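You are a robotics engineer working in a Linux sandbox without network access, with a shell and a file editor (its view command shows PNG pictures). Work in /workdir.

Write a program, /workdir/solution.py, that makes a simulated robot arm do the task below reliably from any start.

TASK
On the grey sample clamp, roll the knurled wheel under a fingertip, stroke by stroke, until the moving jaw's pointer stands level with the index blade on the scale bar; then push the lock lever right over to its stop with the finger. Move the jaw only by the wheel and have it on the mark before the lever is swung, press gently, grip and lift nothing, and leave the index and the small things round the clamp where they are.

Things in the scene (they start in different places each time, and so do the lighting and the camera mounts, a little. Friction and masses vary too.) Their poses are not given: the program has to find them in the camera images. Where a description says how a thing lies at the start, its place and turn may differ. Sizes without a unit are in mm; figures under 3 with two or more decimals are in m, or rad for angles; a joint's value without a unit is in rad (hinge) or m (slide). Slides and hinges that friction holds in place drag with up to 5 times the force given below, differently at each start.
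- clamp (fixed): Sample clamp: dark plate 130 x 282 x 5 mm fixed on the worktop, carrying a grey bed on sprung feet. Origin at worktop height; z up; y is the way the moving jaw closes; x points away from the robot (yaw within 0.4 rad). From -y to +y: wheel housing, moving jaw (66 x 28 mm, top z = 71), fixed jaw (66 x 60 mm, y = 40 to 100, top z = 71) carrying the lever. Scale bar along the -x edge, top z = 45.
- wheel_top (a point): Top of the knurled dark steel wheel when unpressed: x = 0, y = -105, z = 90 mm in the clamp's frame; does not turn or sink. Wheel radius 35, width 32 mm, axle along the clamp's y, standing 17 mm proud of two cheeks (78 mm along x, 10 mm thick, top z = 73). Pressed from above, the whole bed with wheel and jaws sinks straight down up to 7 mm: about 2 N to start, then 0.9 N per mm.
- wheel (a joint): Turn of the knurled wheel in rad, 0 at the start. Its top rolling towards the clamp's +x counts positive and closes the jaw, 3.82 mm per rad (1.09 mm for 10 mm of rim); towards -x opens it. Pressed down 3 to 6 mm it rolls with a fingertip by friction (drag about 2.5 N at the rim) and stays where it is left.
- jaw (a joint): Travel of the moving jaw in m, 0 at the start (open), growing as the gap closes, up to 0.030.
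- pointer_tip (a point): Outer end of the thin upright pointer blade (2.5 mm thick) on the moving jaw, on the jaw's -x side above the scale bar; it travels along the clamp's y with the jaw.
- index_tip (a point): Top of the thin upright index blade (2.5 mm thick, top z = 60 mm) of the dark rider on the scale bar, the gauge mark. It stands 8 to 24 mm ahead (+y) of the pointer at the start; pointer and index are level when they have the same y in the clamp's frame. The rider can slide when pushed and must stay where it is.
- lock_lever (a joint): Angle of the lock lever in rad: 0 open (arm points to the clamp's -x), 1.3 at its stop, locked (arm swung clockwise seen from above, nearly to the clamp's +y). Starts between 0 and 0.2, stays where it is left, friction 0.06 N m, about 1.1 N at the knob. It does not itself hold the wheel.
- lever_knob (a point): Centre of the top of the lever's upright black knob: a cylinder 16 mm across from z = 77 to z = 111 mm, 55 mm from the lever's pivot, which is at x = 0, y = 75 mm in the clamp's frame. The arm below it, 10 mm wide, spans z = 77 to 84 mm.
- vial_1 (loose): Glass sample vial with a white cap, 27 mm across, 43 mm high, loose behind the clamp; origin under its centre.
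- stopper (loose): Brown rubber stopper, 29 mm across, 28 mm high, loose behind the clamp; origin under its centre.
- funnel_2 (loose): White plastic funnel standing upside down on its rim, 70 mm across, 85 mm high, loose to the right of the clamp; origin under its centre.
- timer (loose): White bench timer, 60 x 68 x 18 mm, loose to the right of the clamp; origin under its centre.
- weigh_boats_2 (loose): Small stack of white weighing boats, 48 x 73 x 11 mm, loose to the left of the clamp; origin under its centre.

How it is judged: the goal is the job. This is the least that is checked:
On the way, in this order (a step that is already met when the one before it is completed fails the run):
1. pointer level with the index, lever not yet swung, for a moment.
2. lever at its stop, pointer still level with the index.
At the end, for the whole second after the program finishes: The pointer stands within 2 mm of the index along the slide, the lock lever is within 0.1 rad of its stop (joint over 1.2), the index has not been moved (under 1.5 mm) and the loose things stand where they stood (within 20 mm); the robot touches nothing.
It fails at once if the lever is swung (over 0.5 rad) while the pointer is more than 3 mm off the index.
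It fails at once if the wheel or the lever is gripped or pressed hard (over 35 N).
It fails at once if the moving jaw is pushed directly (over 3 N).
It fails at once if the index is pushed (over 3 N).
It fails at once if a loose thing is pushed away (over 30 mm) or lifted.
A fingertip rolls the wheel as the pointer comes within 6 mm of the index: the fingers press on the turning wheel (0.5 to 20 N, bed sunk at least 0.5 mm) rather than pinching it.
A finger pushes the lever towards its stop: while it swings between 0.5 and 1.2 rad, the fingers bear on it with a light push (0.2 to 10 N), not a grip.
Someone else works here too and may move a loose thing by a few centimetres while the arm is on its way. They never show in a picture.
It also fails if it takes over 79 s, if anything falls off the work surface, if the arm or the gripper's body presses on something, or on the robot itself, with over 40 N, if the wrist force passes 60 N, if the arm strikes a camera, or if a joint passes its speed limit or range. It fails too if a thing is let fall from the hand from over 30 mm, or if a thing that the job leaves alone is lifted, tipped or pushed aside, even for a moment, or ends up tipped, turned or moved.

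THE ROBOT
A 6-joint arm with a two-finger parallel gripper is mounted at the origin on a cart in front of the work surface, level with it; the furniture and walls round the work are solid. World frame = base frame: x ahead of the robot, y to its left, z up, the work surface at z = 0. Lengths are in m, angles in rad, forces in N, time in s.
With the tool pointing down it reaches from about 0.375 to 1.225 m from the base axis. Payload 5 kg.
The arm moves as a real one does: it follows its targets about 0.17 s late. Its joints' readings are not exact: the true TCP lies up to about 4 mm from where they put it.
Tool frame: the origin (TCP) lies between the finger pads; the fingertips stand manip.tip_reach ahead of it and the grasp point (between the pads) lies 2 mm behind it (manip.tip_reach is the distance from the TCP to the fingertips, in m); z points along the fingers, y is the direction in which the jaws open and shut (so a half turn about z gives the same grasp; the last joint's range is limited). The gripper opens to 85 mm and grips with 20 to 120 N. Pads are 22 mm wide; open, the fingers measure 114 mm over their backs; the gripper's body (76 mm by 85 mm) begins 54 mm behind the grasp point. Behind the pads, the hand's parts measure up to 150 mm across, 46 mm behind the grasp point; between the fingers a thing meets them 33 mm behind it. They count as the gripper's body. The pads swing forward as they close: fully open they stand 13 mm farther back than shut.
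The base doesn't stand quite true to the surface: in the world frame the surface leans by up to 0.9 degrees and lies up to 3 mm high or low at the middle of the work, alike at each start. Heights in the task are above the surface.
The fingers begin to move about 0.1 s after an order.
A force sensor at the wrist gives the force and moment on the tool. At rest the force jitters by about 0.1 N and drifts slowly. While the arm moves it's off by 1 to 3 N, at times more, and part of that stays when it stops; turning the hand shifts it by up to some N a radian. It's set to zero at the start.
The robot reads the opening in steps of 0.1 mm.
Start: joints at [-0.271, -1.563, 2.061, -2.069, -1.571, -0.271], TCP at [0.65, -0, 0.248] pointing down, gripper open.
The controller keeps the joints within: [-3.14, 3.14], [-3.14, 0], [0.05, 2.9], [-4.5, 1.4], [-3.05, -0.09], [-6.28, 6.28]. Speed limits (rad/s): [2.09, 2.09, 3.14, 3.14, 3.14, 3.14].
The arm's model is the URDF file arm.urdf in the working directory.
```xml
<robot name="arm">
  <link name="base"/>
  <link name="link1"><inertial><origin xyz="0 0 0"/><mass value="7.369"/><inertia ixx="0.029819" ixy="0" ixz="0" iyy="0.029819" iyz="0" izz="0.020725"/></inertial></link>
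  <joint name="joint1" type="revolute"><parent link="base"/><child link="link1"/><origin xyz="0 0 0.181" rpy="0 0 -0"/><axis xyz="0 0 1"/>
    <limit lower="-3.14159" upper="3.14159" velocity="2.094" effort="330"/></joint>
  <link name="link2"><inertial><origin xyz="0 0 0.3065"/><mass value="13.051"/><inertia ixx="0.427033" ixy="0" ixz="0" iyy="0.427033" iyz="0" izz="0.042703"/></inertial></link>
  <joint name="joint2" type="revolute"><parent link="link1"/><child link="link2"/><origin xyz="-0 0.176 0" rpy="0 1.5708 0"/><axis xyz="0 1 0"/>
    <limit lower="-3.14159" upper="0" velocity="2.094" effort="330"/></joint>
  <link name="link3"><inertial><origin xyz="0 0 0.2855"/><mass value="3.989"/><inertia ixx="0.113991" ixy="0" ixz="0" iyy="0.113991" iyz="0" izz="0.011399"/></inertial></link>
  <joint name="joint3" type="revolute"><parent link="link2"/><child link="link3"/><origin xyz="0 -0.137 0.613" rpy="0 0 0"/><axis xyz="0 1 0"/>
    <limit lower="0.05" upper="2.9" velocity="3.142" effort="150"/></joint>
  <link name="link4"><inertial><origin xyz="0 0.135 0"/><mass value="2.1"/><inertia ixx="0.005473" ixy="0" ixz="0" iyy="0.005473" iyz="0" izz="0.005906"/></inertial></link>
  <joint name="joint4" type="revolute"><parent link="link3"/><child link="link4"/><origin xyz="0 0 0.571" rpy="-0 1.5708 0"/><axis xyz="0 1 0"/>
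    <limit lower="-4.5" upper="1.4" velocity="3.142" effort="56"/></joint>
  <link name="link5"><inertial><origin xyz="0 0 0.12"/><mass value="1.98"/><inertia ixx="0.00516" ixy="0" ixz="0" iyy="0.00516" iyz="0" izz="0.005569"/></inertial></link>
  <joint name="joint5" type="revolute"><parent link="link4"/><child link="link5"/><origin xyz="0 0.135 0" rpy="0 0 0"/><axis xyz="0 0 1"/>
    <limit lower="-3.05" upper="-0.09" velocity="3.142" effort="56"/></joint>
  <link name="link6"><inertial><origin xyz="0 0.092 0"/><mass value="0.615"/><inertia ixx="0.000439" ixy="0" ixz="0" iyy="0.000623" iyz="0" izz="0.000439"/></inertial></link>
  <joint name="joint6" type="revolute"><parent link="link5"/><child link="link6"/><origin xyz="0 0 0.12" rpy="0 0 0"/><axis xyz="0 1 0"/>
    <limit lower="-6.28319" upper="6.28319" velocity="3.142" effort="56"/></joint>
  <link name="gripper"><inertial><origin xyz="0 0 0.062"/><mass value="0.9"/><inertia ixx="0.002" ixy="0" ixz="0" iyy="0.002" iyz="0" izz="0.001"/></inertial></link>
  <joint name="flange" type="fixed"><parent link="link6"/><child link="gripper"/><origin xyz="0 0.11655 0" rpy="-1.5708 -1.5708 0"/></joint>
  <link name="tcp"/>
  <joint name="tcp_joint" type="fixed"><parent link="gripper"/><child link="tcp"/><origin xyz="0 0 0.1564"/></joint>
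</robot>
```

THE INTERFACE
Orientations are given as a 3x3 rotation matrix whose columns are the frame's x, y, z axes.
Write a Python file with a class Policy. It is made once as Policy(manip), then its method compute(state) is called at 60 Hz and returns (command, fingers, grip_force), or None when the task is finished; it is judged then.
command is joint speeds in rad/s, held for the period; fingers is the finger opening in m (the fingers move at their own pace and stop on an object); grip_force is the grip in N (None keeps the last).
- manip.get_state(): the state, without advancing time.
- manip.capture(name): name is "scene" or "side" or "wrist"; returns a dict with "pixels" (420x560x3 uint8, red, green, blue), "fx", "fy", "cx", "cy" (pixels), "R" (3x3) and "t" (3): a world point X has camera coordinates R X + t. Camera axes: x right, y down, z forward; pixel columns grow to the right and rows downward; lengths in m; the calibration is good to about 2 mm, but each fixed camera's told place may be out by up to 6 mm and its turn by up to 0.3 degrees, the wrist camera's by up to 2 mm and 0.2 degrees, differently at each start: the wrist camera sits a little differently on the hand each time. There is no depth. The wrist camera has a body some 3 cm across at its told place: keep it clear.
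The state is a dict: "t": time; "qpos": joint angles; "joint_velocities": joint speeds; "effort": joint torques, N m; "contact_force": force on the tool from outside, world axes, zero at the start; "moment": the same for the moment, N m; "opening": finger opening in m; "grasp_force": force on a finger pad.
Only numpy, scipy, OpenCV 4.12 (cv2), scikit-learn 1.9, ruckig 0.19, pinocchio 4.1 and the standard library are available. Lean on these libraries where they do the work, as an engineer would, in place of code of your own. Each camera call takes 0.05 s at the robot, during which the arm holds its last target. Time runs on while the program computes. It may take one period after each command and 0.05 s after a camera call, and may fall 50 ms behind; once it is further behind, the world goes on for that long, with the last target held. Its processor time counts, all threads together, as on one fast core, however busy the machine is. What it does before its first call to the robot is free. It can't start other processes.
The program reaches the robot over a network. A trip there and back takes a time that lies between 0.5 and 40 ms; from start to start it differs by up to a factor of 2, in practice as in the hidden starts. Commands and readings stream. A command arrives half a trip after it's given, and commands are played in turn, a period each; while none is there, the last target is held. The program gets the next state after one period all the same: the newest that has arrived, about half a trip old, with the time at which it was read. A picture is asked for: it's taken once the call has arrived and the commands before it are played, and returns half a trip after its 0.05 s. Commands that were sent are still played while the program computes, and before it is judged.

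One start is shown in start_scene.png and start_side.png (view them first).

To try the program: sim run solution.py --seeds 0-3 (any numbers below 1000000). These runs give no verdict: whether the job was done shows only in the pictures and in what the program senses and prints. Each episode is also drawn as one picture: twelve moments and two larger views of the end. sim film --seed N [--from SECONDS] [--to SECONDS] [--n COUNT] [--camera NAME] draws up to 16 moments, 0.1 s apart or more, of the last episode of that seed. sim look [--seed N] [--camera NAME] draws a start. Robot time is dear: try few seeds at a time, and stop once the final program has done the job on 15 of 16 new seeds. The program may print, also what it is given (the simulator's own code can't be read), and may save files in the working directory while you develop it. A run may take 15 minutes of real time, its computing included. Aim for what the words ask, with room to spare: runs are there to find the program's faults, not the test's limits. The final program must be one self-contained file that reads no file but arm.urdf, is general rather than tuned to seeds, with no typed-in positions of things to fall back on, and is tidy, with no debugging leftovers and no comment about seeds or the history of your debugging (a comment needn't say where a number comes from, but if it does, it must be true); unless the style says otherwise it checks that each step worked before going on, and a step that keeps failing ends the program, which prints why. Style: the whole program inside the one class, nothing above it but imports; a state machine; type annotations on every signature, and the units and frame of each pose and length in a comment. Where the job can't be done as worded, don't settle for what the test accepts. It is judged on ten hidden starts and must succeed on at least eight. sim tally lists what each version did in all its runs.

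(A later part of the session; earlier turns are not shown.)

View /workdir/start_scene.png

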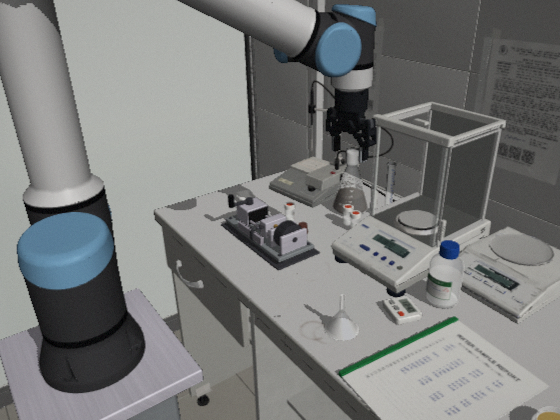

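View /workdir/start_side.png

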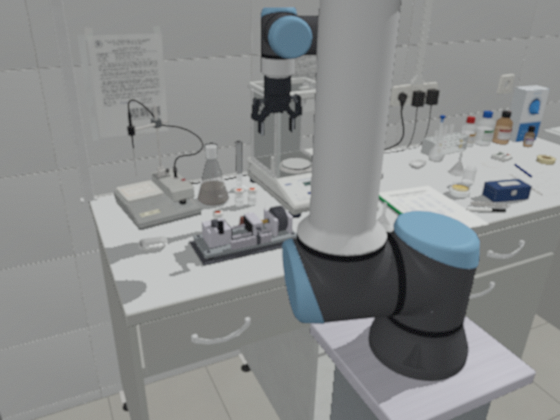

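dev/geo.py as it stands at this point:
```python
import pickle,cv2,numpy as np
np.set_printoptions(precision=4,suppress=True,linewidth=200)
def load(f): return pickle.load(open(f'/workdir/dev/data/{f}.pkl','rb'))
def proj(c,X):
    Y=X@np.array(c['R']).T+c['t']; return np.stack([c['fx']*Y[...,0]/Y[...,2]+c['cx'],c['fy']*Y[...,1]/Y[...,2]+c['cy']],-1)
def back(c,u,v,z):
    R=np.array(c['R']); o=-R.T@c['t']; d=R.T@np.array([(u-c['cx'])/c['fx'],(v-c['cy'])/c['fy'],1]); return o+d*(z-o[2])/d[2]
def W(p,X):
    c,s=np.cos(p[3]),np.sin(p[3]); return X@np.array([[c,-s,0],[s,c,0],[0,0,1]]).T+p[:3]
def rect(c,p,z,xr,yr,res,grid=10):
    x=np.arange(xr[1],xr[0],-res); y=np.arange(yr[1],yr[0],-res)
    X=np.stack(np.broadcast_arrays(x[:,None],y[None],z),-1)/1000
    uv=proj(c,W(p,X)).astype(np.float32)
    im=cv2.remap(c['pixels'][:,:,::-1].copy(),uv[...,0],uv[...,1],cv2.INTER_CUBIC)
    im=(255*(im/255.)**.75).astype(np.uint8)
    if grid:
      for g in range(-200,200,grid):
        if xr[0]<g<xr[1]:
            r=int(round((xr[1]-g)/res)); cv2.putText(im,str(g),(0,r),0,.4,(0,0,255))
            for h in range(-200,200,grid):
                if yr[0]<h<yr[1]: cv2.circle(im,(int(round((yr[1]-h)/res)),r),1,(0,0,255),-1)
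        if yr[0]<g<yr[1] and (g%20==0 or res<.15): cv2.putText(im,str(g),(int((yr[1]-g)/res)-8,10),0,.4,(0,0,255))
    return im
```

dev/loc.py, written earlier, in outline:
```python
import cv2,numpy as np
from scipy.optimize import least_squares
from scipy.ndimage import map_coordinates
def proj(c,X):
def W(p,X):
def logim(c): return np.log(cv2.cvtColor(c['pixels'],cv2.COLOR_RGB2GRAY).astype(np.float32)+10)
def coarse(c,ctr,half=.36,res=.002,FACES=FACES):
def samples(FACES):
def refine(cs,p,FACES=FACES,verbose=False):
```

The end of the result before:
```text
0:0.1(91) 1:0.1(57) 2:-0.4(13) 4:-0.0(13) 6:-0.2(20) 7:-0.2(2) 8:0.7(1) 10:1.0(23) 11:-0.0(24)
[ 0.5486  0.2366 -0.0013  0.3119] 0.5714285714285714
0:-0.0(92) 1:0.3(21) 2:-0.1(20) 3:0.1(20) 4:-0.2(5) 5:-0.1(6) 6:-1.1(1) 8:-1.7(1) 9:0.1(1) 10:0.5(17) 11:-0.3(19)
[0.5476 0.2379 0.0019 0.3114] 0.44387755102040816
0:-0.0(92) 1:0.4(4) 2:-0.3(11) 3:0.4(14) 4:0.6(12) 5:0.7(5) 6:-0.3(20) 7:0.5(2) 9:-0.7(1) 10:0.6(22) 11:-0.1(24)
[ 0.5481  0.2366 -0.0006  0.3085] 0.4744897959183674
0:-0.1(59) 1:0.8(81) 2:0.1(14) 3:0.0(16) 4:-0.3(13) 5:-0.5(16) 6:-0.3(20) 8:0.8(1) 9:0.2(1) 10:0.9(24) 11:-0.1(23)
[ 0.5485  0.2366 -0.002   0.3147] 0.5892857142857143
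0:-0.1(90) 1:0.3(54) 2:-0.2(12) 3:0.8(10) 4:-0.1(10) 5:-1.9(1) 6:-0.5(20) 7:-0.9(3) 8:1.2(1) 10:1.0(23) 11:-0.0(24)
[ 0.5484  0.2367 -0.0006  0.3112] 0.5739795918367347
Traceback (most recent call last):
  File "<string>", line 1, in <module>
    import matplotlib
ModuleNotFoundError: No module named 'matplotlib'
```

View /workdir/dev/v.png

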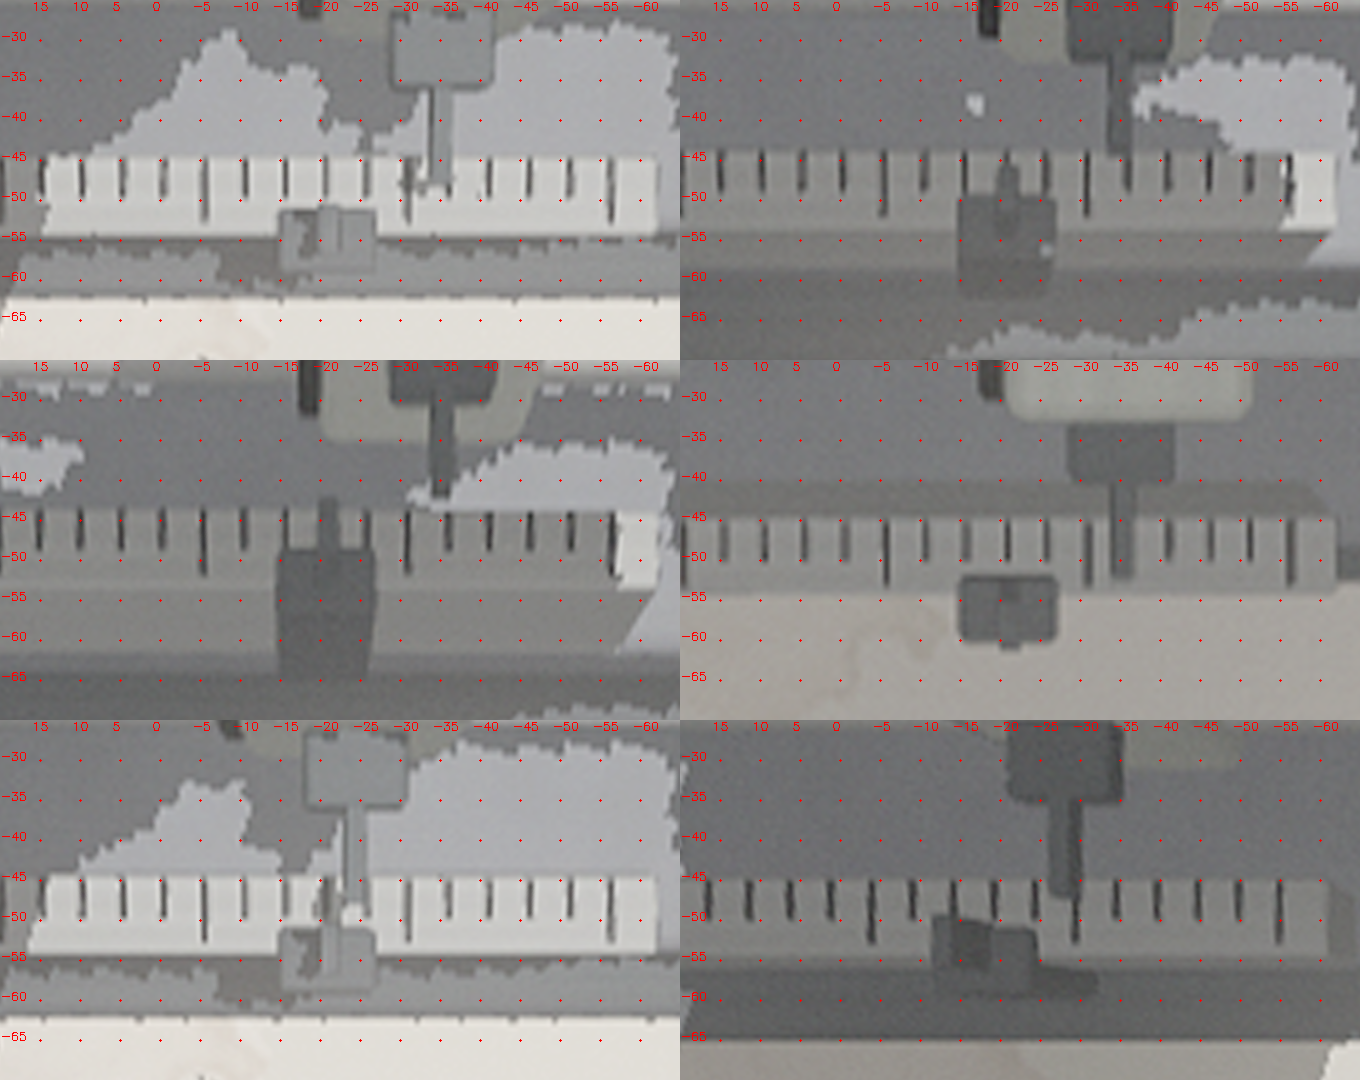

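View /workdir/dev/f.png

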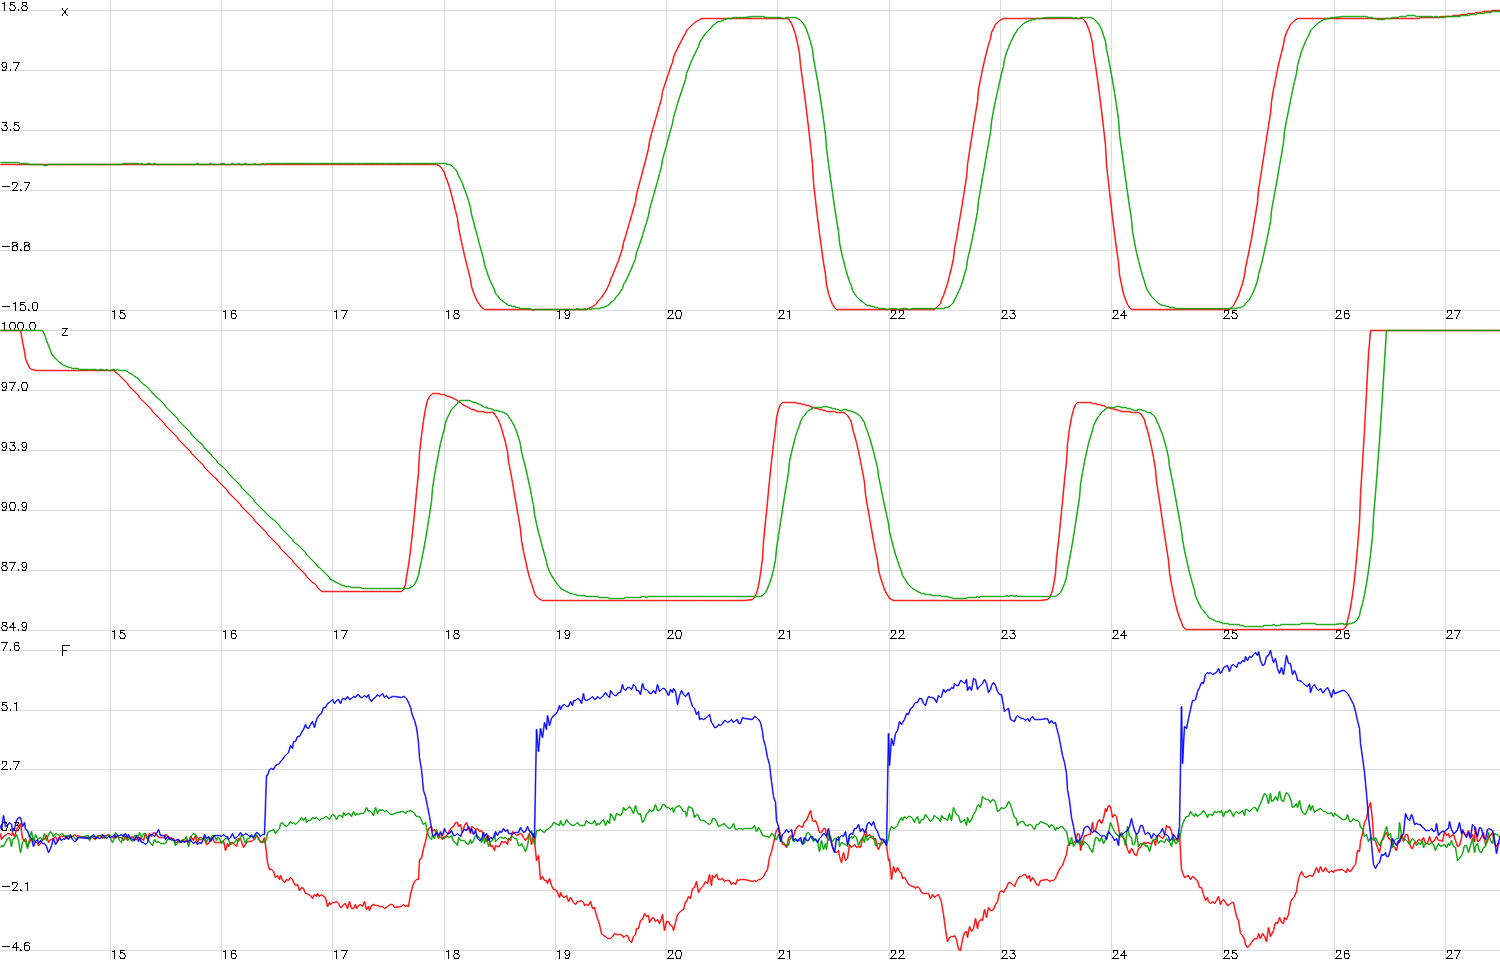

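```bash
cd /workdir && python3 - <<'E'
import sys,time; sys.path.insert(0,'dev')
from geo import *
import loc
sh,L=load('b_0'); p=np.array([0.5482,0.2361,-0.0007,0.3124])
for c in sh[2:]:
    C=np.eye(4);C[:3,:3]=np.array(c['R']).T;C[:3,3]=-np.array(c['R']).T@c['t']; print((np.linalg.inv(c['T'])@C)[:3,3], W(np.r_[0,0,0,-p[3]],C[:3,3]-p[:3]))
F=np.array([[-65,65,-153,129,5,-1000],[-28,38,40,100,71,1000],[-39,39,-89,-79,73,1000],[-39,39,-131,-121,73,1000],[-55,-45,-62,50,45,1000]])/1000
p,q=loc.refine(sh[3:7],p,F,True); print(p,q)
def box(x0,x1,y0,y1,z0,z1):
    V=np.array([[x,y,z] for x in (x0,x1) for y in (y0,y1) for z in (z0,z1)])/1000
    return [(V[i],V[j]) for i in range(8) for j in range(i) if bin(i^j).count('1')==1]
yi,yp=-20.8,-34
Ed=box(-58,-51,yi-6,yi+6,33,49)+box(-57,-52,yi-1.25,yi+1.25,49,60)+box(-37,-28,yp-6,yp+6,55,61)+box(-48,-37,yp-1.25,yp+1.25,55,60)+box(-55,-45,-62,50,25,45)+box(-28,38,yp-14,yp+14,30,71)
ims=[]
for i in (3,4,5,6):
    c=sh[i]; p2,q=loc.refine([c],p,F,True); print(p2,q)
    u,v=proj(c,W(p2,np.array([-.045,-.027,.05]))).astype(int); S=9
    im=c['pixels'][v-36:v+36,u-40:u+40,::-1]; im=cv2.resize(np.clip(im*1.6,0,255).astype(np.uint8),None,fx=S,fy=S,interpolation=cv2.INTER_CUBIC)
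    for a,b in Ed:
        A=(proj(c,W(p2,np.array([a,b])))-[u-40,v-36]+.5)*S
        cv2.line(im,tuple(A[0].astype(int)),tuple(A[1].astype(int)),(0,0,255),1)
    ims.append(im)
cv2.imwrite('dev/v.png',np.vstack([np.hstack(ims[i:i+2]) for i in (0,2)]))
E
```

View /workdir/dev/v.png

```text
[ 0.0659  0.008  -0.1267] [-0.0088 -0.0792  0.4274]
[ 0.0659  0.008  -0.1267] [-0.0502 -0.0178  0.2465]
[ 0.0659  0.008  -0.1267] [-0.1012 -0.0178  0.2465]
[ 0.0659  0.008  -0.1267] [-0.1257 -0.0179  0.2206]
[ 0.0659  0.008  -0.1267] [ 0.0092 -0.0178  0.2595]
[ 0.0659  0.008  -0.1267] [-0.0659 -0.097   0.2417]
[ 0.0659  0.008  -0.1267] [-0.0658 -0.097   0.2306]
[ 0.0659  0.008  -0.1267] [-0.0508 -0.0971  0.2302]
[ 0.0659  0.008  -0.1267] [-0.0509 -0.0971  0.2302]
[ 0.0659  0.008  -0.1267] [-0.0508 -0.0971  0.2288]
[ 0.0659  0.008  -0.1267] [-0.0499 -0.017   0.2486]
0:-0.2(356) 1:0.1(162) 2:-0.2(56) 3:0.3(34) 4:0.0(40) 5:-0.8(28) 6:-0.4(76) 7:-0.3(11) 8:0.8(3) 9:0.3(1) 10:0.9(86) 11:-0.0(90) 12:1.2(6) 13:0.1(2) 14:-1.0(5) 15:-0.7(36) 16:0.6(63) 17:-0.2(102) 18:-0.1(7) 19:0.4(7)
[ 0.5485  0.2367 -0.001   0.3113] 0.46814671814671815
0:0.1(91) 1:0.0(57) 2:-0.4(13) 4:-0.0(12) 6:-0.2(20) 7:-0.2(1) 8:0.7(1) 10:0.9(23) 11:-0.0(24) 12:1.3(2) 15:-0.8(5) 16:0.2(31) 17:-0.3(28) 18:-0.3(2) 19:0.7(2)
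[ 0.5486  0.2366 -0.0013  0.3116] 0.5501930501930502
0:-0.2(92) 1:-0.5(23) 2:-0.0(19) 3:0.1(21) 4:-0.3(8) 5:0.1(7) 6:-0.8(3) 8:-1.8(1) 9:-0.2(1) 10:0.6(17) 11:-0.3(18) 12:0.5(2) 14:-0.5(4) 15:-1.2(14) 16:0.7(31) 17:0.1(24) 18:-1.0(2) 19:-1.3(1)
[0.5477 0.238  0.0021 0.311 ] 0.4691119691119691
0:-0.1(92) 1:0.2(4) 2:-0.2(12) 3:0.4(13) 4:0.4(12) 5:0.5(7) 6:-0.4(20) 7:0.2(3) 9:-0.9(1) 10:0.6(22) 11:-0.0(24) 12:1.4(2) 13:1.4(1) 14:0.3(1) 15:-0.9(6) 16:1.2(2) 17:1.1(20) 18:-0.5(1) 19:0.7(1)
[ 0.548   0.2366 -0.0004  0.3086] 0.38803088803088803
0:0.0(67) 1:0.8(81) 2:0.1(14) 3:-0.2(15) 4:-0.2(13) 5:-0.4(16) 6:-0.4(20) 8:1.0(1) 9:0.3(1) 10:0.9(24) 11:-0.1(24) 12:1.7(1) 13:-0.8(2) 15:-0.1(10) 17:-0.3(28) 18:-0.0(2) 19:0.8(2)
[ 0.5484  0.2366 -0.0019  0.3149] 0.4806949806949807
```

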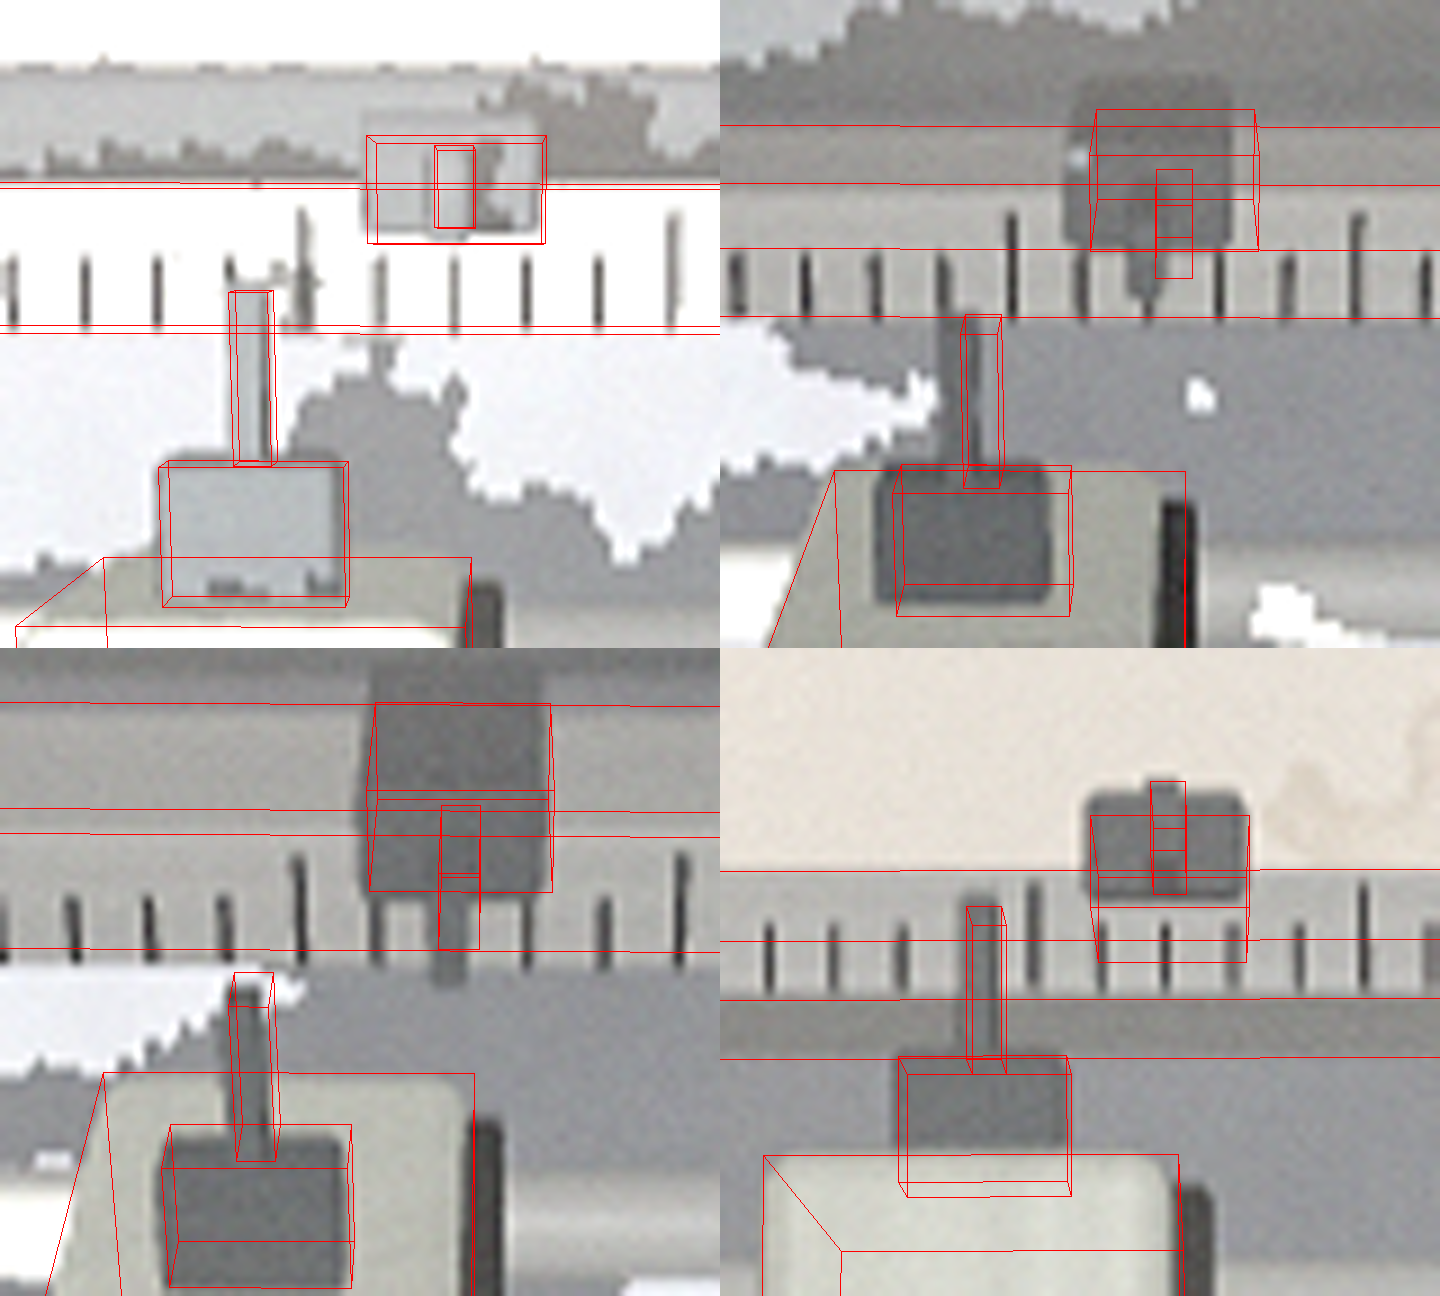

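```bash
cd /workdir && cat > solution.py <<'E'
from collections.abc import Callable, Generator
from enum import Enum, auto
from typing import Any

import cv2
import numpy as np
import pinocchio as pin
from ruckig import InputParameter, Ruckig, Trajectory
from scipy.ndimage import map_coordinates
from scipy.optimize import least_squares


class Policy:
    """Rolls the sample clamp's wheel until the pointer is on the index, then pushes the lock lever over.

    The fingers stay shut and act as one fingertip. A state machine runs the job: each state is a generator
    that yields one joint target per period and returns the next state.

    Lengths are in m, angles in rad, forces in N, times in s.
    World frame: the robot's base. Clamp frame: origin on the worktop, z up, y the way the jaw closes.
    A clamp pose is (x, y, z, yaw) of the clamp frame in the world frame.
    A hand pose is (x, y, z, yaw, tilt) of the fingertip in the world frame. At yaw = tilt = 0 the fingers
    point down and the camera is on their +x side; a positive tilt leans the wrist towards the camera's side.
    """

    class State(Enum):
        SURVEY = auto()
        INSPECT = auto()
        READ_SCALE = auto()
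        TOUCH_WHEEL = auto()
        ROLL_WHEEL = auto()
        PUSH_LEVER = auto()
        CHECK_LEVER = auto()
        CHECK_MARK = auto()
        WITHDRAW = auto()
        DONE = auto()

    Motion = Generator[np.ndarray, None, Any]  # yields joint targets, rad

    # The clamp: m, clamp frame. Flat faces are (x0, x1, y0, y1, z, +1 if lighter than their surround else -1).
    FACES = (
        (-0.065, 0.065, -0.153, 0.129, 0.005, -1),  # plate
        (-0.028, 0.038, 0.040, 0.100, 0.071, 1),  # fixed jaw
        (-0.039, 0.039, -0.089, -0.079, 0.073, 1),  # inner cheek
    )
    WHEEL_Y, WHEEL_TOP = -0.105, 0.090
    PIVOT_Y, LEVER_LENGTH = 0.075, 0.055
    KNOB_RADIUS, KNOB_BOTTOM, KNOB_TOP = 0.008, 0.084, 0.111  # the part above the lever's arm
    BLOCK_WIDTH = 0.012  # along y, of the dark blocks on which the index and the pointer are centred
    RIDER_FACE = (-0.059, 0.039, 0.050)  # (x, z0, z1) of the index's block's outer face
    POINTER_FACE = (-0.037, 0.053, 0.061)  # (x, z0, z1) of the pointer's block's outer face
    SLIDE_RANGE = (-0.045, 0.005)  # y between which the two blocks are looked for
    JAW_PER_RIM = 0.00382 / 0.035  # m of jaw travel per m of rim
    LEVER_STOP = 1.3  # rad
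    MAX_YAW = 0.48  # rad, world frame: how far either way the clamp's yaw is searched

    # Viewpoints. The survey ones are hand poses (m, rad, world frame) that overlook the front of the worktop.
    SURVEY_VIEWS = ((0.50, 0.15, 0.29, 0.0, 0.0), (0.50, -0.05, 0.33, 0.0, 0.0), (0.50, 0.32, 0.33, 0.0, 0.0))
    TOP_VIEW = (0.030, 0.020, 0.170)  # fingertip, m, clamp frame
    SCALE_VIEW = (-0.022, -0.028, 0.108)  # fingertip, m, clamp frame
    SCALE_TILT = 0.3  # rad, so that the camera sees the blocks' outer faces

    # Motion. Heights are those of the fingertip, m, clamp frame.
    PERIOD = 1 / 60  # s
    SETTLE = 0.45  # s for the arm to reach its target and come to rest
    TRAVEL_SPEED, WORK_SPEED = 0.25, 0.05  # m/s
    TURN_RADIUS = 0.14  # m of path that one rad of the hand's turn counts as
    CLEAR_HEIGHT = 0.130  # above every part of the clamp
    HOVER = 0.006  # m above the wheel between strokes
    STROKE = 0.030  # m of rim at most in one stroke
    PRESS_DEPTH, DEEP_PRESS = 0.005, 0.006  # m the bed is sunk: normally, and once the fingertip has slipped
    PUSH_HEIGHT = 0.098
    FINGER_BACK = 0.007  # m from the tool's axis to the back of a shut finger
    GRIP = 20.0  # N, holds the fingers shut

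    # Checks.
    ON_MARK = 0.0005  # m along the slide: near enough to swing the lever
    STILL_ON_MARK = 0.0012  # m along the slide, afterwards
    LOCKED = 1.25  # rad of the lever
    TOUCH_FORCE, PRESSED_FORCE, OVERLOAD = 1.5, 3.0, 20.0  # N
    MAX_TRIES, MAX_ROUNDS = 3, 7  # of one step; of rolling and reading
    LAST_STROKE, TIME_LIMIT = 57.0, 76.0  # s

    def __init__(self, manip: Any) -> None:
        cv2.setNumThreads(1)
        self.manip = manip
        self.model = pin.buildModelFromUrdf("arm.urdf")
        self.data = self.model.createData()
        self.tcp = self.model.getFrameId("tcp")
        self.edge_points, self.edge_normals = self._sample_edges()  # m and unit vectors, clamp frame

        self.sensed = manip.get_state()
        self.target = np.array(self.sensed["qpos"])  # joint target, rad
        self.hand = np.r_[self._fingertip(self.target), 0.0, 0.0]  # commanded hand pose
        self.force_zero = np.zeros(3)  # N, world frame

        self.clamp = np.zeros(4)  # clamp pose that the hand works to
        self.clamp_seen = np.zeros(4)  # clamp pose as the camera sees it with the hand turned round
        self.top_shot: dict[str, Any] = {}
        self.lever = 0.0  # rad
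        self.gap = 0.0  # m, index's y minus pointer's y, clamp frame
        self.wheel_top: float | None = None  # m, clamp frame: fingertip height at first touch
        self.depth = self.PRESS_DEPTH  # m
        self.rolled = 0.0  # m of rim stroked since the last reading
        self.traction = 1.0  # share of a stroke that the wheel follows
        self.stalls = 0
        self.visits = dict.fromkeys(self.State, 0)

        self.handlers = {
            self.State.SURVEY: self._survey,
            self.State.INSPECT: self._inspect,
            self.State.READ_SCALE: self._read_scale,
            self.State.TOUCH_WHEEL: self._touch_wheel,
            self.State.ROLL_WHEEL: self._roll_wheel,
            self.State.PUSH_LEVER: self._push_lever,
            self.State.CHECK_LEVER: self._check_lever,
            self.State.CHECK_MARK: self._check_mark,
            self.State.WITHDRAW: self._withdraw,
        }
        self._enter(self.State.SURVEY)

    # ------------------------------------------------------------------ state machine

    def compute(self, state: dict[str, Any]) -> tuple[np.ndarray, float, float] | None:
        self.sensed = state
        if self.state not in (self.State.WITHDRAW, self.State.DONE):
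            if np.linalg.norm(self._force()) > self.OVERLOAD:
                self._enter(self._give_up(f"over {self.OVERLOAD:.0f} N on the hand"))
            elif state["t"] > self.TIME_LIMIT:
                self._enter(self._give_up("out of time"))
        while self.state is not self.State.DONE:
            try:
                target = next(self.steps)
            except StopIteration as finished:
                self._enter(finished.value)
                continue
            speeds = (target - self.target) / self.PERIOD
            self.target = target
            return speeds, 0.0, self.GRIP
        return None

    def _enter(self, state: State) -> None:
        self.state = state
        self.visits[state] += 1
        if state is not self.State.DONE:
            self.steps = self.handlers[state]()

    def _give_up(self, reason: str) -> State:
        print(f"Stopped in {self.state.name}: {reason}.")
        return self.State.WITHDRAW

    def _retry(self, reason: str) -> State:
        """Repeats the present state, or gives up if it has had all its tries."""
        return self.state if self.visits[self.state] < self.MAX_TRIES else self._give_up(reason)

    def _survey(self) -> Motion:
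        """Finds the clamp from high above."""
        shot = yield from self._look_from(np.array(self.SURVEY_VIEWS[self.visits[self.state] - 1]))
        self.clamp, matched = self._fit_clamp([shot], self._search_clamp(shot, self.hand[:2]))
        if matched < 0.45:
            return self._retry("the clamp was not found")
        return self.State.INSPECT

    def _inspect(self) -> Motion:
        """Turns the camera round to the robot's side, finds the clamp again and reads the lever."""
        self.top_shot = yield from self._look_from(self._hand_at(*self.TOP_VIEW))
        self.clamp_seen, matched = self._fit_clamp([self.top_shot], self.clamp)
        lever = self._measure_lever(self.top_shot)
        if matched < 0.35 or lever is None:
            return self._retry("the clamp and its lever were not recognised from close by")
        if lever > 0.4:
            return self._give_up("the lever is not open")
        self.lever = lever
        # The camera's mounting error changes sign with the half turn, so it cancels in the mean.
        self.clamp = (self.clamp + self.clamp_seen) / 2
        return self.State.READ_SCALE

    def _read_scale(self) -> Motion:
        """Reads the gap, judges the last strokes by it and chooses between more strokes and the lever."""
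        gap = yield from self._look_at_scale()
        if gap is None:
            return self._give_up("the pointer and the index could not be made out")
        print(f"The index is {gap * 1000:+.2f} mm from the pointer.")
        if abs(gap) <= self.ON_MARK:
            return self.State.PUSH_LEVER
        expected = self.rolled * self.JAW_PER_RIM  # m of jaw travel
        if abs(expected) > 0.001:
            followed = (self.gap - gap) / expected
            self.stalls = self.stalls + 1 if followed < 0.15 else 0
            if followed < 0.8 and self.depth < self.DEEP_PRESS:
                self.depth = self.DEEP_PRESS
            else:
                self.traction = float(np.clip(followed, 0.4, 1.0))
        self.gap, self.rolled = gap, 0.0
        if self.stalls >= 2:
            return self._give_up("the wheel does not follow the fingertip")
        if self.visits[self.state] > self.MAX_ROUNDS or self.sensed["t"] > self.LAST_STROKE:
            return self._give_up("the pointer could not be brought onto the mark")
        return self.State.TOUCH_WHEEL if self.wheel_top is None else self.State.ROLL_WHEEL

    def _touch_wheel(self) -> Motion:
        """Feels for the height of the wheel's top and checks that the sprung bed pushes back."""
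        height = self.WHEEL_TOP + 0.010  # m, clamp frame
        yield from self._move(self._hand_at(0.0, self.WHEEL_Y, height + 0.010))
        yield from self._move(self._hand_at(0.0, self.WHEEL_Y, height), self.WORK_SPEED)
        yield from self._tare()
        while self._force()[2] < self.TOUCH_FORCE:
            height -= 0.008 * self.PERIOD
            if height < self.WHEEL_TOP - 0.008:
                return self._retry("the wheel was not felt where it was seen")
            yield self._reach(self._hand_at(0.0, self.WHEEL_Y, height))
        top = self._fingertip(self.sensed["qpos"])[2] - self.clamp[2]  # m, clamp frame
        yield from self._move(self._hand_at(0.0, self.WHEEL_Y, top - 0.003), self.WORK_SPEED)
        force = yield from self._resting_force()
        if force[2] < self.PRESSED_FORCE:
            return self._retry("the wheel does not push back")
        self.wheel_top = top
        yield from self._move(self._hand_at(0.0, self.WHEEL_Y, top + self.HOVER), self.WORK_SPEED)
        return self.State.ROLL_WHEEL

    def _roll_wheel(self) -> Motion:
        """Shares the rim travel that closes the gap among equal strokes across the wheel's top."""
        rim = self.gap / self.JAW_PER_RIM / self.traction  # m, along the clamp's x
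        count = int(np.ceil(abs(rim) / self.STROKE))
        half = rim / count / 2  # m, along the clamp's x
        up, down = self.wheel_top + self.HOVER, self.wheel_top - self.depth  # m, clamp frame
        if self.visits[self.state] > 1:
            yield from self._move(self._hand_at(-half, self.WHEEL_Y, up + 0.012))
        for _ in range(count):
            yield from self._move(self._hand_at(-half, self.WHEEL_Y, up), 2 * self.WORK_SPEED)
            yield from self._tare(0.15)
            yield from self._move(self._hand_at(-half, self.WHEEL_Y, down), self.WORK_SPEED / 2)
            force = yield from self._resting_force(0.15)
            if force[2] < self.TOUCH_FORCE:
                return self._give_up("the fingertip missed the wheel")
            yield from self._move(self._hand_at(half, self.WHEEL_Y, down), self.WORK_SPEED)
            yield from self._hold(0.1)
            yield from self._move(self._hand_at(half, self.WHEEL_Y, up), self.WORK_SPEED)
            self.rolled += 2 * half
            if self.sensed["t"] > self.LAST_STROKE:
                break
        yield from self._move(self._hand_at(half, self.WHEEL_Y, up + 0.012), 2 * self.WORK_SPEED)
        return self.State.READ_SCALE

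    def _push_lever(self) -> Motion:
        """Swings the knob round with the back of a finger, then creeps on until the stop is felt."""
        start = self.lever - 0.2  # rad of the lever, as are the other angles here
        angle = max(start, self.LEVER_STOP - 0.18)
        yield from self._rise()
        yield from self._move(self._behind_knob(start, self.CLEAR_HEIGHT))
        yield from self._move(self._behind_knob(start, self.PUSH_HEIGHT), self.WORK_SPEED)
        yield from self._tare()
        yield from self._swing(start, angle)

        rise = 2.5 * self.visits[self.state]  # N over the lever's drag that marks the stop
        pushes: list[float] = []
        while angle < self.LEVER_STOP + 0.15:
            angle += 0.05 * self.PERIOD
            yield self._reach(self._behind_knob(angle, self.PUSH_HEIGHT))
            pushes.append(-self._force() @ self._turned(self.clamp[3] - angle, np.array([0.0, 1.0, 0.0])))
            if len(pushes) * self.PERIOD > 0.7 and pushes[-1] > np.median(pushes) + rise:
                break
        yield from self._swing(angle, angle - 0.15)
        yield from self._rise()
        return self.State.CHECK_LEVER

    def _check_lever(self) -> Motion:
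        shot = yield from self._look_from(self._hand_at(*self.TOP_VIEW))
        lever = self._measure_lever(shot)
        if lever is None:
            return self._retry("the lever's knob could not be made out")
        print(f"The lever is at {lever:.2f} rad.")
        self.lever = lever
        if lever >= self.LOCKED:
            return self.State.CHECK_MARK
        if self.visits[self.State.PUSH_LEVER] >= self.MAX_TRIES:
            return self._give_up("the lever does not reach its stop")
        return self.State.PUSH_LEVER

    def _check_mark(self) -> Motion:
        gap = yield from self._look_at_scale()
        if gap is None or abs(gap) > self.STILL_ON_MARK:
            return self._give_up("the lever is locked, but the pointer is no longer seen on the mark")
        print(f"Done: locked, with the index {gap * 1000:+.2f} mm from the pointer.")
        return self.State.WITHDRAW

    def _withdraw(self) -> Motion:
        yield from self._rise()
        yield from self._hold(self.SETTLE)
        return self.State.DONE

    # ------------------------------------------------------------------ frames

    @staticmethod
    def _turned(yaw: float, points: np.ndarray) -> np.ndarray:
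        """Vectors (..., 3) turned by yaw (rad) about z."""
        return points @ pin.rpy.rpyToMatrix(0.0, 0.0, float(yaw)).T

    def _to_world(self, clamp: np.ndarray, points: np.ndarray) -> np.ndarray:
        """Points (..., 3), m, from the clamp frame to the world frame."""
        return self._turned(clamp[3], points) + clamp[:3]

    def _hand_at(self, x: float, y: float, z: float, turn: float = 0.0, tilt: float = 0.0) -> np.ndarray:
        """Hand pose for the fingertip at x, y, z (m, clamp frame), the camera towards -x at turn = 0 (rad)."""
        return np.r_[self._to_world(self.clamp, np.array([x, y, z])), self.clamp[3] + np.pi + turn, tilt]

    def _on_lever(self, angle: float, points: np.ndarray) -> np.ndarray:
        """Clamp-frame points (m) of the lever at this angle (rad), from their offsets off the open knob's axis."""
        return self._turned(-angle, points - [self.LEVER_LENGTH, 0.0, 0.0]) + [0.0, self.PIVOT_Y, 0.0]

    def _behind_knob(self, angle: float, height: float) -> np.ndarray:
        """Hand pose with a finger's back flat on the knob at this lever angle (rad); height in m, clamp frame."""
        offset = np.array([0.0, -self.KNOB_RADIUS - self.FINGER_BACK, height])
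        return self._hand_at(*self._on_lever(angle, offset), turn=-angle)

    # ------------------------------------------------------------------ motion and touch

    def _tool(self, joints: np.ndarray) -> pin.SE3:
        """TCP pose, m, world frame."""
        pin.framesForwardKinematics(self.model, self.data, np.asarray(joints))
        return self.data.oMf[self.tcp].copy()

    def _fingertip(self, joints: np.ndarray) -> np.ndarray:
        """Fingertip position, m, world frame."""
        return self._tool(joints).act(np.array([0.0, 0.0, self.manip.tip_reach]))

    def _reach(self, hand: np.ndarray) -> np.ndarray:
        """Makes this the commanded hand pose and returns its joints (rad), near the last target."""
        self.hand = hand
        rotation = pin.rpy.rpyToMatrix(np.pi, hand[4], hand[3])
        goal = pin.SE3(rotation, hand[:3] - self.manip.tip_reach * rotation[:, 2])
        joints = self.target.copy()
        for _ in range(3):
            error = pin.log6(self._tool(joints).actInv(goal)).vector
            joints += np.linalg.solve(pin.computeFrameJacobian(self.model, self.data, joints, self.tcp), error)
        return joints

    def _follow(self, path: Callable[[float], np.ndarray], length: float, speed: float) -> Motion:
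        """Runs from rest to rest along path(0..1), a curve of hand poses; length in m, speed in m/s."""
        if length < 1e-6:
            return
        limits, profile = InputParameter(1), Trajectory(1)
        limits.current_position, limits.target_position = [0.0], [length]
        limits.max_velocity, limits.max_acceleration, limits.max_jerk = [speed], [0.7], [7.0]
        Ruckig(1).calculate(limits, profile)
        steps = int(np.ceil(profile.duration / self.PERIOD))
        for time in np.linspace(0.0, profile.duration, steps + 1)[1:]:
            yield self._reach(path(profile.at_time(time)[0][0] / length))

    def _move(self, hand: np.ndarray, speed: float = TRAVEL_SPEED) -> Motion:
        """Straight move to a hand pose; speed in m/s."""
        start, change = self.hand, hand - self.hand
        length = max(np.linalg.norm(change[:3]), self.TURN_RADIUS * np.linalg.norm(change[3:] * [1.0, 2.5]))
        yield from self._follow(lambda share: start + share * change, length, speed)

    def _swing(self, start: float, end: float) -> Motion:
        """Takes the finger along the knob's arc between two lever angles (rad)."""
        yield from self._follow(lambda share: self._behind_knob(start + share * (end - start), self.PUSH_HEIGHT),
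                                self.LEVER_LENGTH * abs(end - start), self.WORK_SPEED / 2)

    def _rise(self) -> Motion:
        """Lifts the fingertip straight up until it is clear of the clamp."""
        hand = self.hand.copy()
        hand[2] = max(hand[2], self.clamp[2] + self.CLEAR_HEIGHT)
        yield from self._move(hand, 2 * self.WORK_SPEED)

    def _hold(self, duration: float) -> Motion:
        for _ in range(round(duration / self.PERIOD)):
            yield self.target

    def _force(self) -> np.ndarray:
        """Force on the hand since the last tare, N, world frame."""
        return self.sensed["contact_force"] - self.force_zero

    def _resting_force(self, wait: float = SETTLE) -> Motion:
        """Waits (s), then returns the mean of a few force readings, N, world frame."""
        yield from self._hold(wait)
        readings = []
        for _ in range(5):
            yield self.target
            readings.append(self._force())
        return np.mean(readings, axis=0)

    def _tare(self, wait: float = SETTLE) -> Motion:
        """Zeroes the force; the hand must be free."""
        self.force_zero = self.force_zero + (yield from self._resting_force(wait))

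    # ------------------------------------------------------------------ vision

    def _look_from(self, hand: np.ndarray) -> Motion:
        """Returns a wrist picture taken at rest at this hand pose, with its log brightness under "log"."""
        yield from self._move(hand)
        yield from self._tare()
        shot = dict(self.manip.capture("wrist"))
        # On a log scale an edge has the same step in shadow as in light.
        shot["log"] = np.log(cv2.cvtColor(shot["pixels"], cv2.COLOR_RGB2GRAY).astype(np.float32) + 10.0)
        return shot

    def _look_at_scale(self) -> Motion:
        """Returns the index's y minus the pointer's (m, clamp frame), or None if no view shows both clearly."""
        for shift in (0.0, 0.012, -0.012):  # m along the clamp's y; moves the hand's shadow
            x, y, z = self.SCALE_VIEW
            shot = yield from self._look_from(self._hand_at(x, y + shift, z, tilt=self.SCALE_TILT))
            clamp, _ = self._fit_clamp([self.top_shot, shot], self.clamp_seen)
            index = self._measure_block(shot, clamp, self.RIDER_FACE)
            pointer = self._measure_block(shot, clamp, self.POINTER_FACE)
            if index is not None and pointer is not None:
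                return index - pointer
        return None

    def _project(self, shot: dict[str, Any], clamp: np.ndarray, points: np.ndarray) -> np.ndarray:
        """Pixel (column, row) of points (..., 3) given in m in the clamp frame."""
        seen = self._to_world(clamp, points) @ np.asarray(shot["R"]).T + shot["t"]
        return seen[..., :2] / seen[..., 2:] * [shot["fx"], shot["fy"]] + [shot["cx"], shot["cy"]]

    def _brightness(self, shot: dict[str, Any], clamp: np.ndarray, points: np.ndarray) -> np.ndarray:
        """Log brightness at points (..., 3) given in m in the clamp frame; NaN outside the picture."""
        pixels = self._project(shot, clamp, points)
        return map_coordinates(shot["log"], [pixels[..., 1], pixels[..., 0]], order=1, cval=np.nan)

    def _sample_edges(self) -> tuple[np.ndarray, np.ndarray]:
        """Points (m, clamp frame) along the outlines of FACES, and their unit normals to the lighter side."""
        points, normals = [], []
        for x0, x1, y0, y1, z, sign in self.FACES:
            for y in np.arange(y0 + 0.004, y1 - 0.003, 0.003):
                points += [(x0, y, z), (x1, y, z)]
                normals += [(sign, 0, 0), (-sign, 0, 0)]
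            for x in np.arange(x0 + 0.004, x1 - 0.003, 0.003):
                points += [(x, y0, z), (x, y1, z)]
                normals += [(0, sign, 0), (0, -sign, 0)]
        return np.array(points), np.array(normals, float)

    def _search_clamp(self, shot: dict[str, Any], centre: np.ndarray) -> np.ndarray:
        """Rough clamp pose: correlates the outlines with the picture all round centre (x, y; m, world frame)."""
        cell, middle = 0.003, 52  # m of a map's cell; cell of the kernels at the clamp's origin
        grid = np.arange(-0.33, 0.33, cell)  # m from the centre
        cells = np.rint(self.edge_points[:, :2] / cell).astype(int) + middle
        best_score, best = -np.inf, np.zeros(4)
        for yaw in np.arange(-self.MAX_YAW, self.MAX_YAW + 0.01, 0.03):
            frame = np.r_[centre, 0.0, yaw]
            score = np.zeros((len(grid), len(grid)), np.float32)
            for z in np.unique(self.edge_points[:, 2]):
                plan = self._brightness(shot, frame, np.stack(np.broadcast_arrays(grid[:, None], grid, z), -1))
                level = self.edge_points[:, 2] == z
                for axis, slope in enumerate(np.gradient(plan)):
                    kernel = np.zeros((2 * middle + 1, 2 * middle + 1), np.float32)
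                    np.add.at(kernel, tuple(cells[level].T), self.edge_normals[level, axis])
                    slope = np.clip(np.nan_to_num(slope), -0.15, 0.15)
                    score += cv2.filter2D(slope, -1, kernel, borderType=cv2.BORDER_CONSTANT)
            i, j = np.unravel_index(score.argmax(), score.shape)
            if score[i, j] > best_score:
                best_score, best = score[i, j], np.r_[self._to_world(frame, np.array([grid[i], grid[j], 0.0])), yaw]
        return best

    def _fit_clamp(self, shots: list[dict[str, Any]], clamp: np.ndarray) -> tuple[np.ndarray, float]:
        """Refines a clamp pose on the outlines; also returns the share of outline points that match."""
        matched = 0.0
        for reach in (0.008, 0.004, 0.002):  # m searched to either side of an outline
            found = [self._find_edges(shot, clamp, reach) for shot in shots]
            if sum(len(which) for which, _, _ in found) < 20:
                return clamp, 0.0
            fit = least_squares(self._edge_errors, clamp, args=(found,), loss="cauchy", f_scale=reach / 4,
                                x_scale=[1.0, 1.0, 1.0, 10.0], gtol=None)
            clamp, matched = fit.x, np.sum(np.abs(fit.fun) < 0.001) / (len(shots) * len(self.edge_points))
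        return clamp, float(matched)

    def _find_edges(self, shot: dict[str, Any], clamp: np.ndarray,
                    reach: float) -> tuple[np.ndarray, np.ndarray, np.ndarray]:
        """Outline points with an edge within reach (m); the camera's place and rays to those edges (m, world)."""
        across = np.linspace(-reach, reach, 41)[:, None] * self.edge_normals[:, None]
        points, half = self.edge_points[:, None] + across, 0.0007 * self.edge_normals[:, None]
        step = np.nan_to_num(self._brightness(shot, clamp, points + half)
                             - self._brightness(shot, clamp, points - half))
        peak = step.argmax(axis=1)
        which = np.flatnonzero((step.max(axis=1) > 0.12) & (peak > 0) & (peak < step.shape[1] - 1))
        eye = -np.asarray(shot["R"]).T @ shot["t"]
        return which, eye, self._to_world(clamp, points[which, peak[which]]) - eye

    def _edge_errors(self, clamp: np.ndarray, found: list[tuple[np.ndarray, np.ndarray, np.ndarray]]) -> np.ndarray:
        """Distances (m) of the found edges from the outlines, in each face's plane, for a clamp pose."""
        errors = []
        for which, eye, rays in found:
            outline = self._to_world(clamp, self.edge_points[which])
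            hits = eye + rays * (outline[:, 2:] - eye[2]) / rays[:, 2:]
            errors.append(np.sum((hits - outline) * self._turned(clamp[3], self.edge_normals[which]), axis=1))
        return np.concatenate(errors)

    def _measure_block(self, shot: dict[str, Any], clamp: np.ndarray,
                       face: tuple[float, float, float]) -> float | None:
        """Centre y (m, clamp frame) of a dark block's upright face (x, z0, z1), or None if it is unclear.

        The face is seen against a light upright face that catches the same light. Both of its edges must
        show, a block's width apart, which a shadow's edge alone does not imitate.
        """
        x, z0, z1 = face
        centres = np.arange(*self.SLIDE_RANGE, 0.00005)
        points = np.stack(np.broadcast_arrays(x, centres, np.linspace(z0, z1, 9)[:, None]), -1)
        steps = []
        for side in (-1.0, 1.0):
            outside, inside = (self._brightness(shot, clamp, points + [0.0, side * (self.BLOCK_WIDTH / 2 + d), 0.0])
                               for d in (0.0007, -0.0007))
            steps.append(np.median(np.nan_to_num(outside - inside), axis=0).clip(0.0))
        score = np.sqrt(steps[0] * steps[1])
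        near = np.abs(centres - centres[score.argmax()]) < 0.0015
        if score.max() < 0.1 or score[~near].max() > 0.7 * score.max():
            return None
        return float(np.average(centres[near], weights=(score[near] - score.max() / 2).clip(0.0)))

    def _measure_lever(self, shot: dict[str, Any]) -> float | None:
        """Lever angle (rad) at which the black knob's silhouette stands out most, or None if it nowhere does."""
        around = np.linspace(0.0, 2 * np.pi, 32, endpoint=False)
        rims = np.array([(self.KNOB_RADIUS * np.cos(a), self.KNOB_RADIUS * np.sin(a), z)
                         for z in (self.KNOB_BOTTOM, self.KNOB_TOP) for a in around])  # m off the knob's axis
        angles = np.arange(-0.2, self.LEVER_STOP + 0.2, 0.005)
        contrasts = []
        for angle in angles:
            pixels = self._project(shot, self.clamp_seen, self._on_lever(angle, rims))
            outline = cv2.convexHull(pixels.astype(np.float32))[:, 0]
            outward = outline - outline.mean(axis=0)
            outward *= 2.0 / np.linalg.norm(outward, axis=1, keepdims=True)  # pixels
            outside, inside = (map_coordinates(shot["log"], (outline + d).T[::-1], order=1, mode="nearest")
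                               for d in (outward, -outward))
            contrasts.append(np.mean(np.clip(outside - inside, -0.5, 0.5)))
        contrasts = np.array(contrasts)
        if contrasts.max() < 0.25:
            return None
        return float(np.average(angles, weights=(contrasts - 0.85 * contrasts.max()).clip(0.0)))
E
cat > dev/wrap.py <<'E'

import pickle, os
_P=Policy
class _M:
    def __init__(s,m): s.m=m; s.tip_reach=m.tip_reach; s.shots=[]; s.o=None
    def get_state(s): return s.m.get_state()
    def capture(s,n):
        c=s.m.capture(n); d=dict(c); d['state']=s.o.state.name; d['time']=s.o.sensed['t']; s.shots.append(d); return c
class Policy(_P):
    def __init__(s,m):
        s.rec=_M(m); s.rec.o=s; s.L=[]; s.ev=[]; super().__init__(s.rec)
    def _enter(s,st): s.ev.append((st.name,round(s.sensed['t'],1))); super()._enter(st)
    def _fit_clamp(s,sh,c):
        r=super()._fit_clamp(sh,c)
        if len(sh)==1: print('fit',np.round(r[0],4),round(r[1],2))
        return r
    def compute(s,st):
        s.L.append(np.r_[st['t'],s.hand[:3],s._fingertip(st['qpos']),st['contact_force']-s.force_zero,s.state.value,s.hand[3]])
        r=super().compute(st)
        if r is None:
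            k=len([f for f in os.listdir('dev/data') if f.startswith('r_')])
            pickle.dump((s.rec.shots,np.array(s.L),s.clamp,s.clamp_seen),open(f'dev/data/r_{s.clamp[0]*1e4:.0f}_{s.clamp[1]*1e4:.0f}.pkl','wb'))
            print(f'saved r_{s.clamp[0]*1e4:.0f}_{s.clamp[1]*1e4:.0f}','top',s.wheel_top,' '.join(f'{a}@{b}' for a,b in s.ev))
        return r
E
cat > dev/off.py <<'E'
import sys; sys.path[:0]=['/workdir','/workdir/dev']
from geo import *
import solution
class M:
    tip_reach=.017
    def get_state(s): return {'qpos':np.array([-0.271,-1.563,2.061,-2.069,-1.571,-0.271]),'t':0,'contact_force':np.zeros(3)}
P=solution.Policy(M())
def prep(c):
    c['log']=np.log(cv2.cvtColor(c['pixels'],cv2.COLOR_RGB2GRAY).astype(np.float32)+10); return c
E
python3 - <<'E'
import sys,time; sys.path.insert(0,'dev')
from off import *
for f in ['a_0','a_1','a_2']:
    c=prep(load(f)[0][2]); t=time.process_time(); p=P._search_clamp(c,np.array([.5,.15])); t1=time.process_time(); r=P._fit_clamp([c],p); t2=time.process_time()
    P.clamp_seen=r[0]; print(p,r,P._measure_lever(c),t1-t,t2-t1,time.process_time()-t2)
    print('  false',[round(P._fit_clamp([c],p+d)[1],2) for d in ([.03,0,0,0],[0,.04,0,0],[0,0,0,.3],[.1,.1,0,0],[.005,.005,0,.02])])
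sh=[prep(c) for c in load('b_0')[0]]
p,q=P._fit_clamp([sh[3],sh[5]],np.array([0.5427,0.2378,-.002,0.3107])); print(p,q)
for i in (4,5): print(P._measure_block(sh[i],p,P.RIDER_FACE),P._measure_block(sh[i],p,P.POINTER_FACE))
print(P.hand, P._reach(P.hand)-P.target)
E
```

```text
[0.5326 0.2053 0.     0.12  ] (array([ 0.5335,  0.2038, -0.0025,  0.1167]), 0.8341836734693877) 0.036178357768675014 1.132060965 0.021930908000000304 0.019264137999999598
  false [0.27, 0.46, 0.12, 0.19, 0.84]
[0.5418 0.2383 0.     0.3   ] (array([ 0.5425,  0.2377, -0.0024,  0.3126]), 0.8061224489795918) 0.09245628281155945 1.063300929 0.017349235999999824 0.01810222699999997
  false [0.22, 0.17, 0.08, 0.2, 0.8]
[ 0.4947  0.0789  0.     -0.33  ] (array([ 0.495 ,  0.0776, -0.0018, -0.3332]), 0.7627551020408163) 0.14365565567441005 0.8956118740000001 0.01606162599999994 0.017855866999999748
  false [0.12, 0.35, 0.12, 0.05, 0.76]
[ 0.5485  0.2366 -0.001   0.3102] 0.5089285714285714
-0.02111916048213832 -0.034263002529341155
-0.021127761586959077 -0.03423213698091221
[ 0.6502 -0.0001  0.2313  0.      0.    ] [-0.0001  0.     -0.0001  0.0002  0.0002 -0.0001]
```

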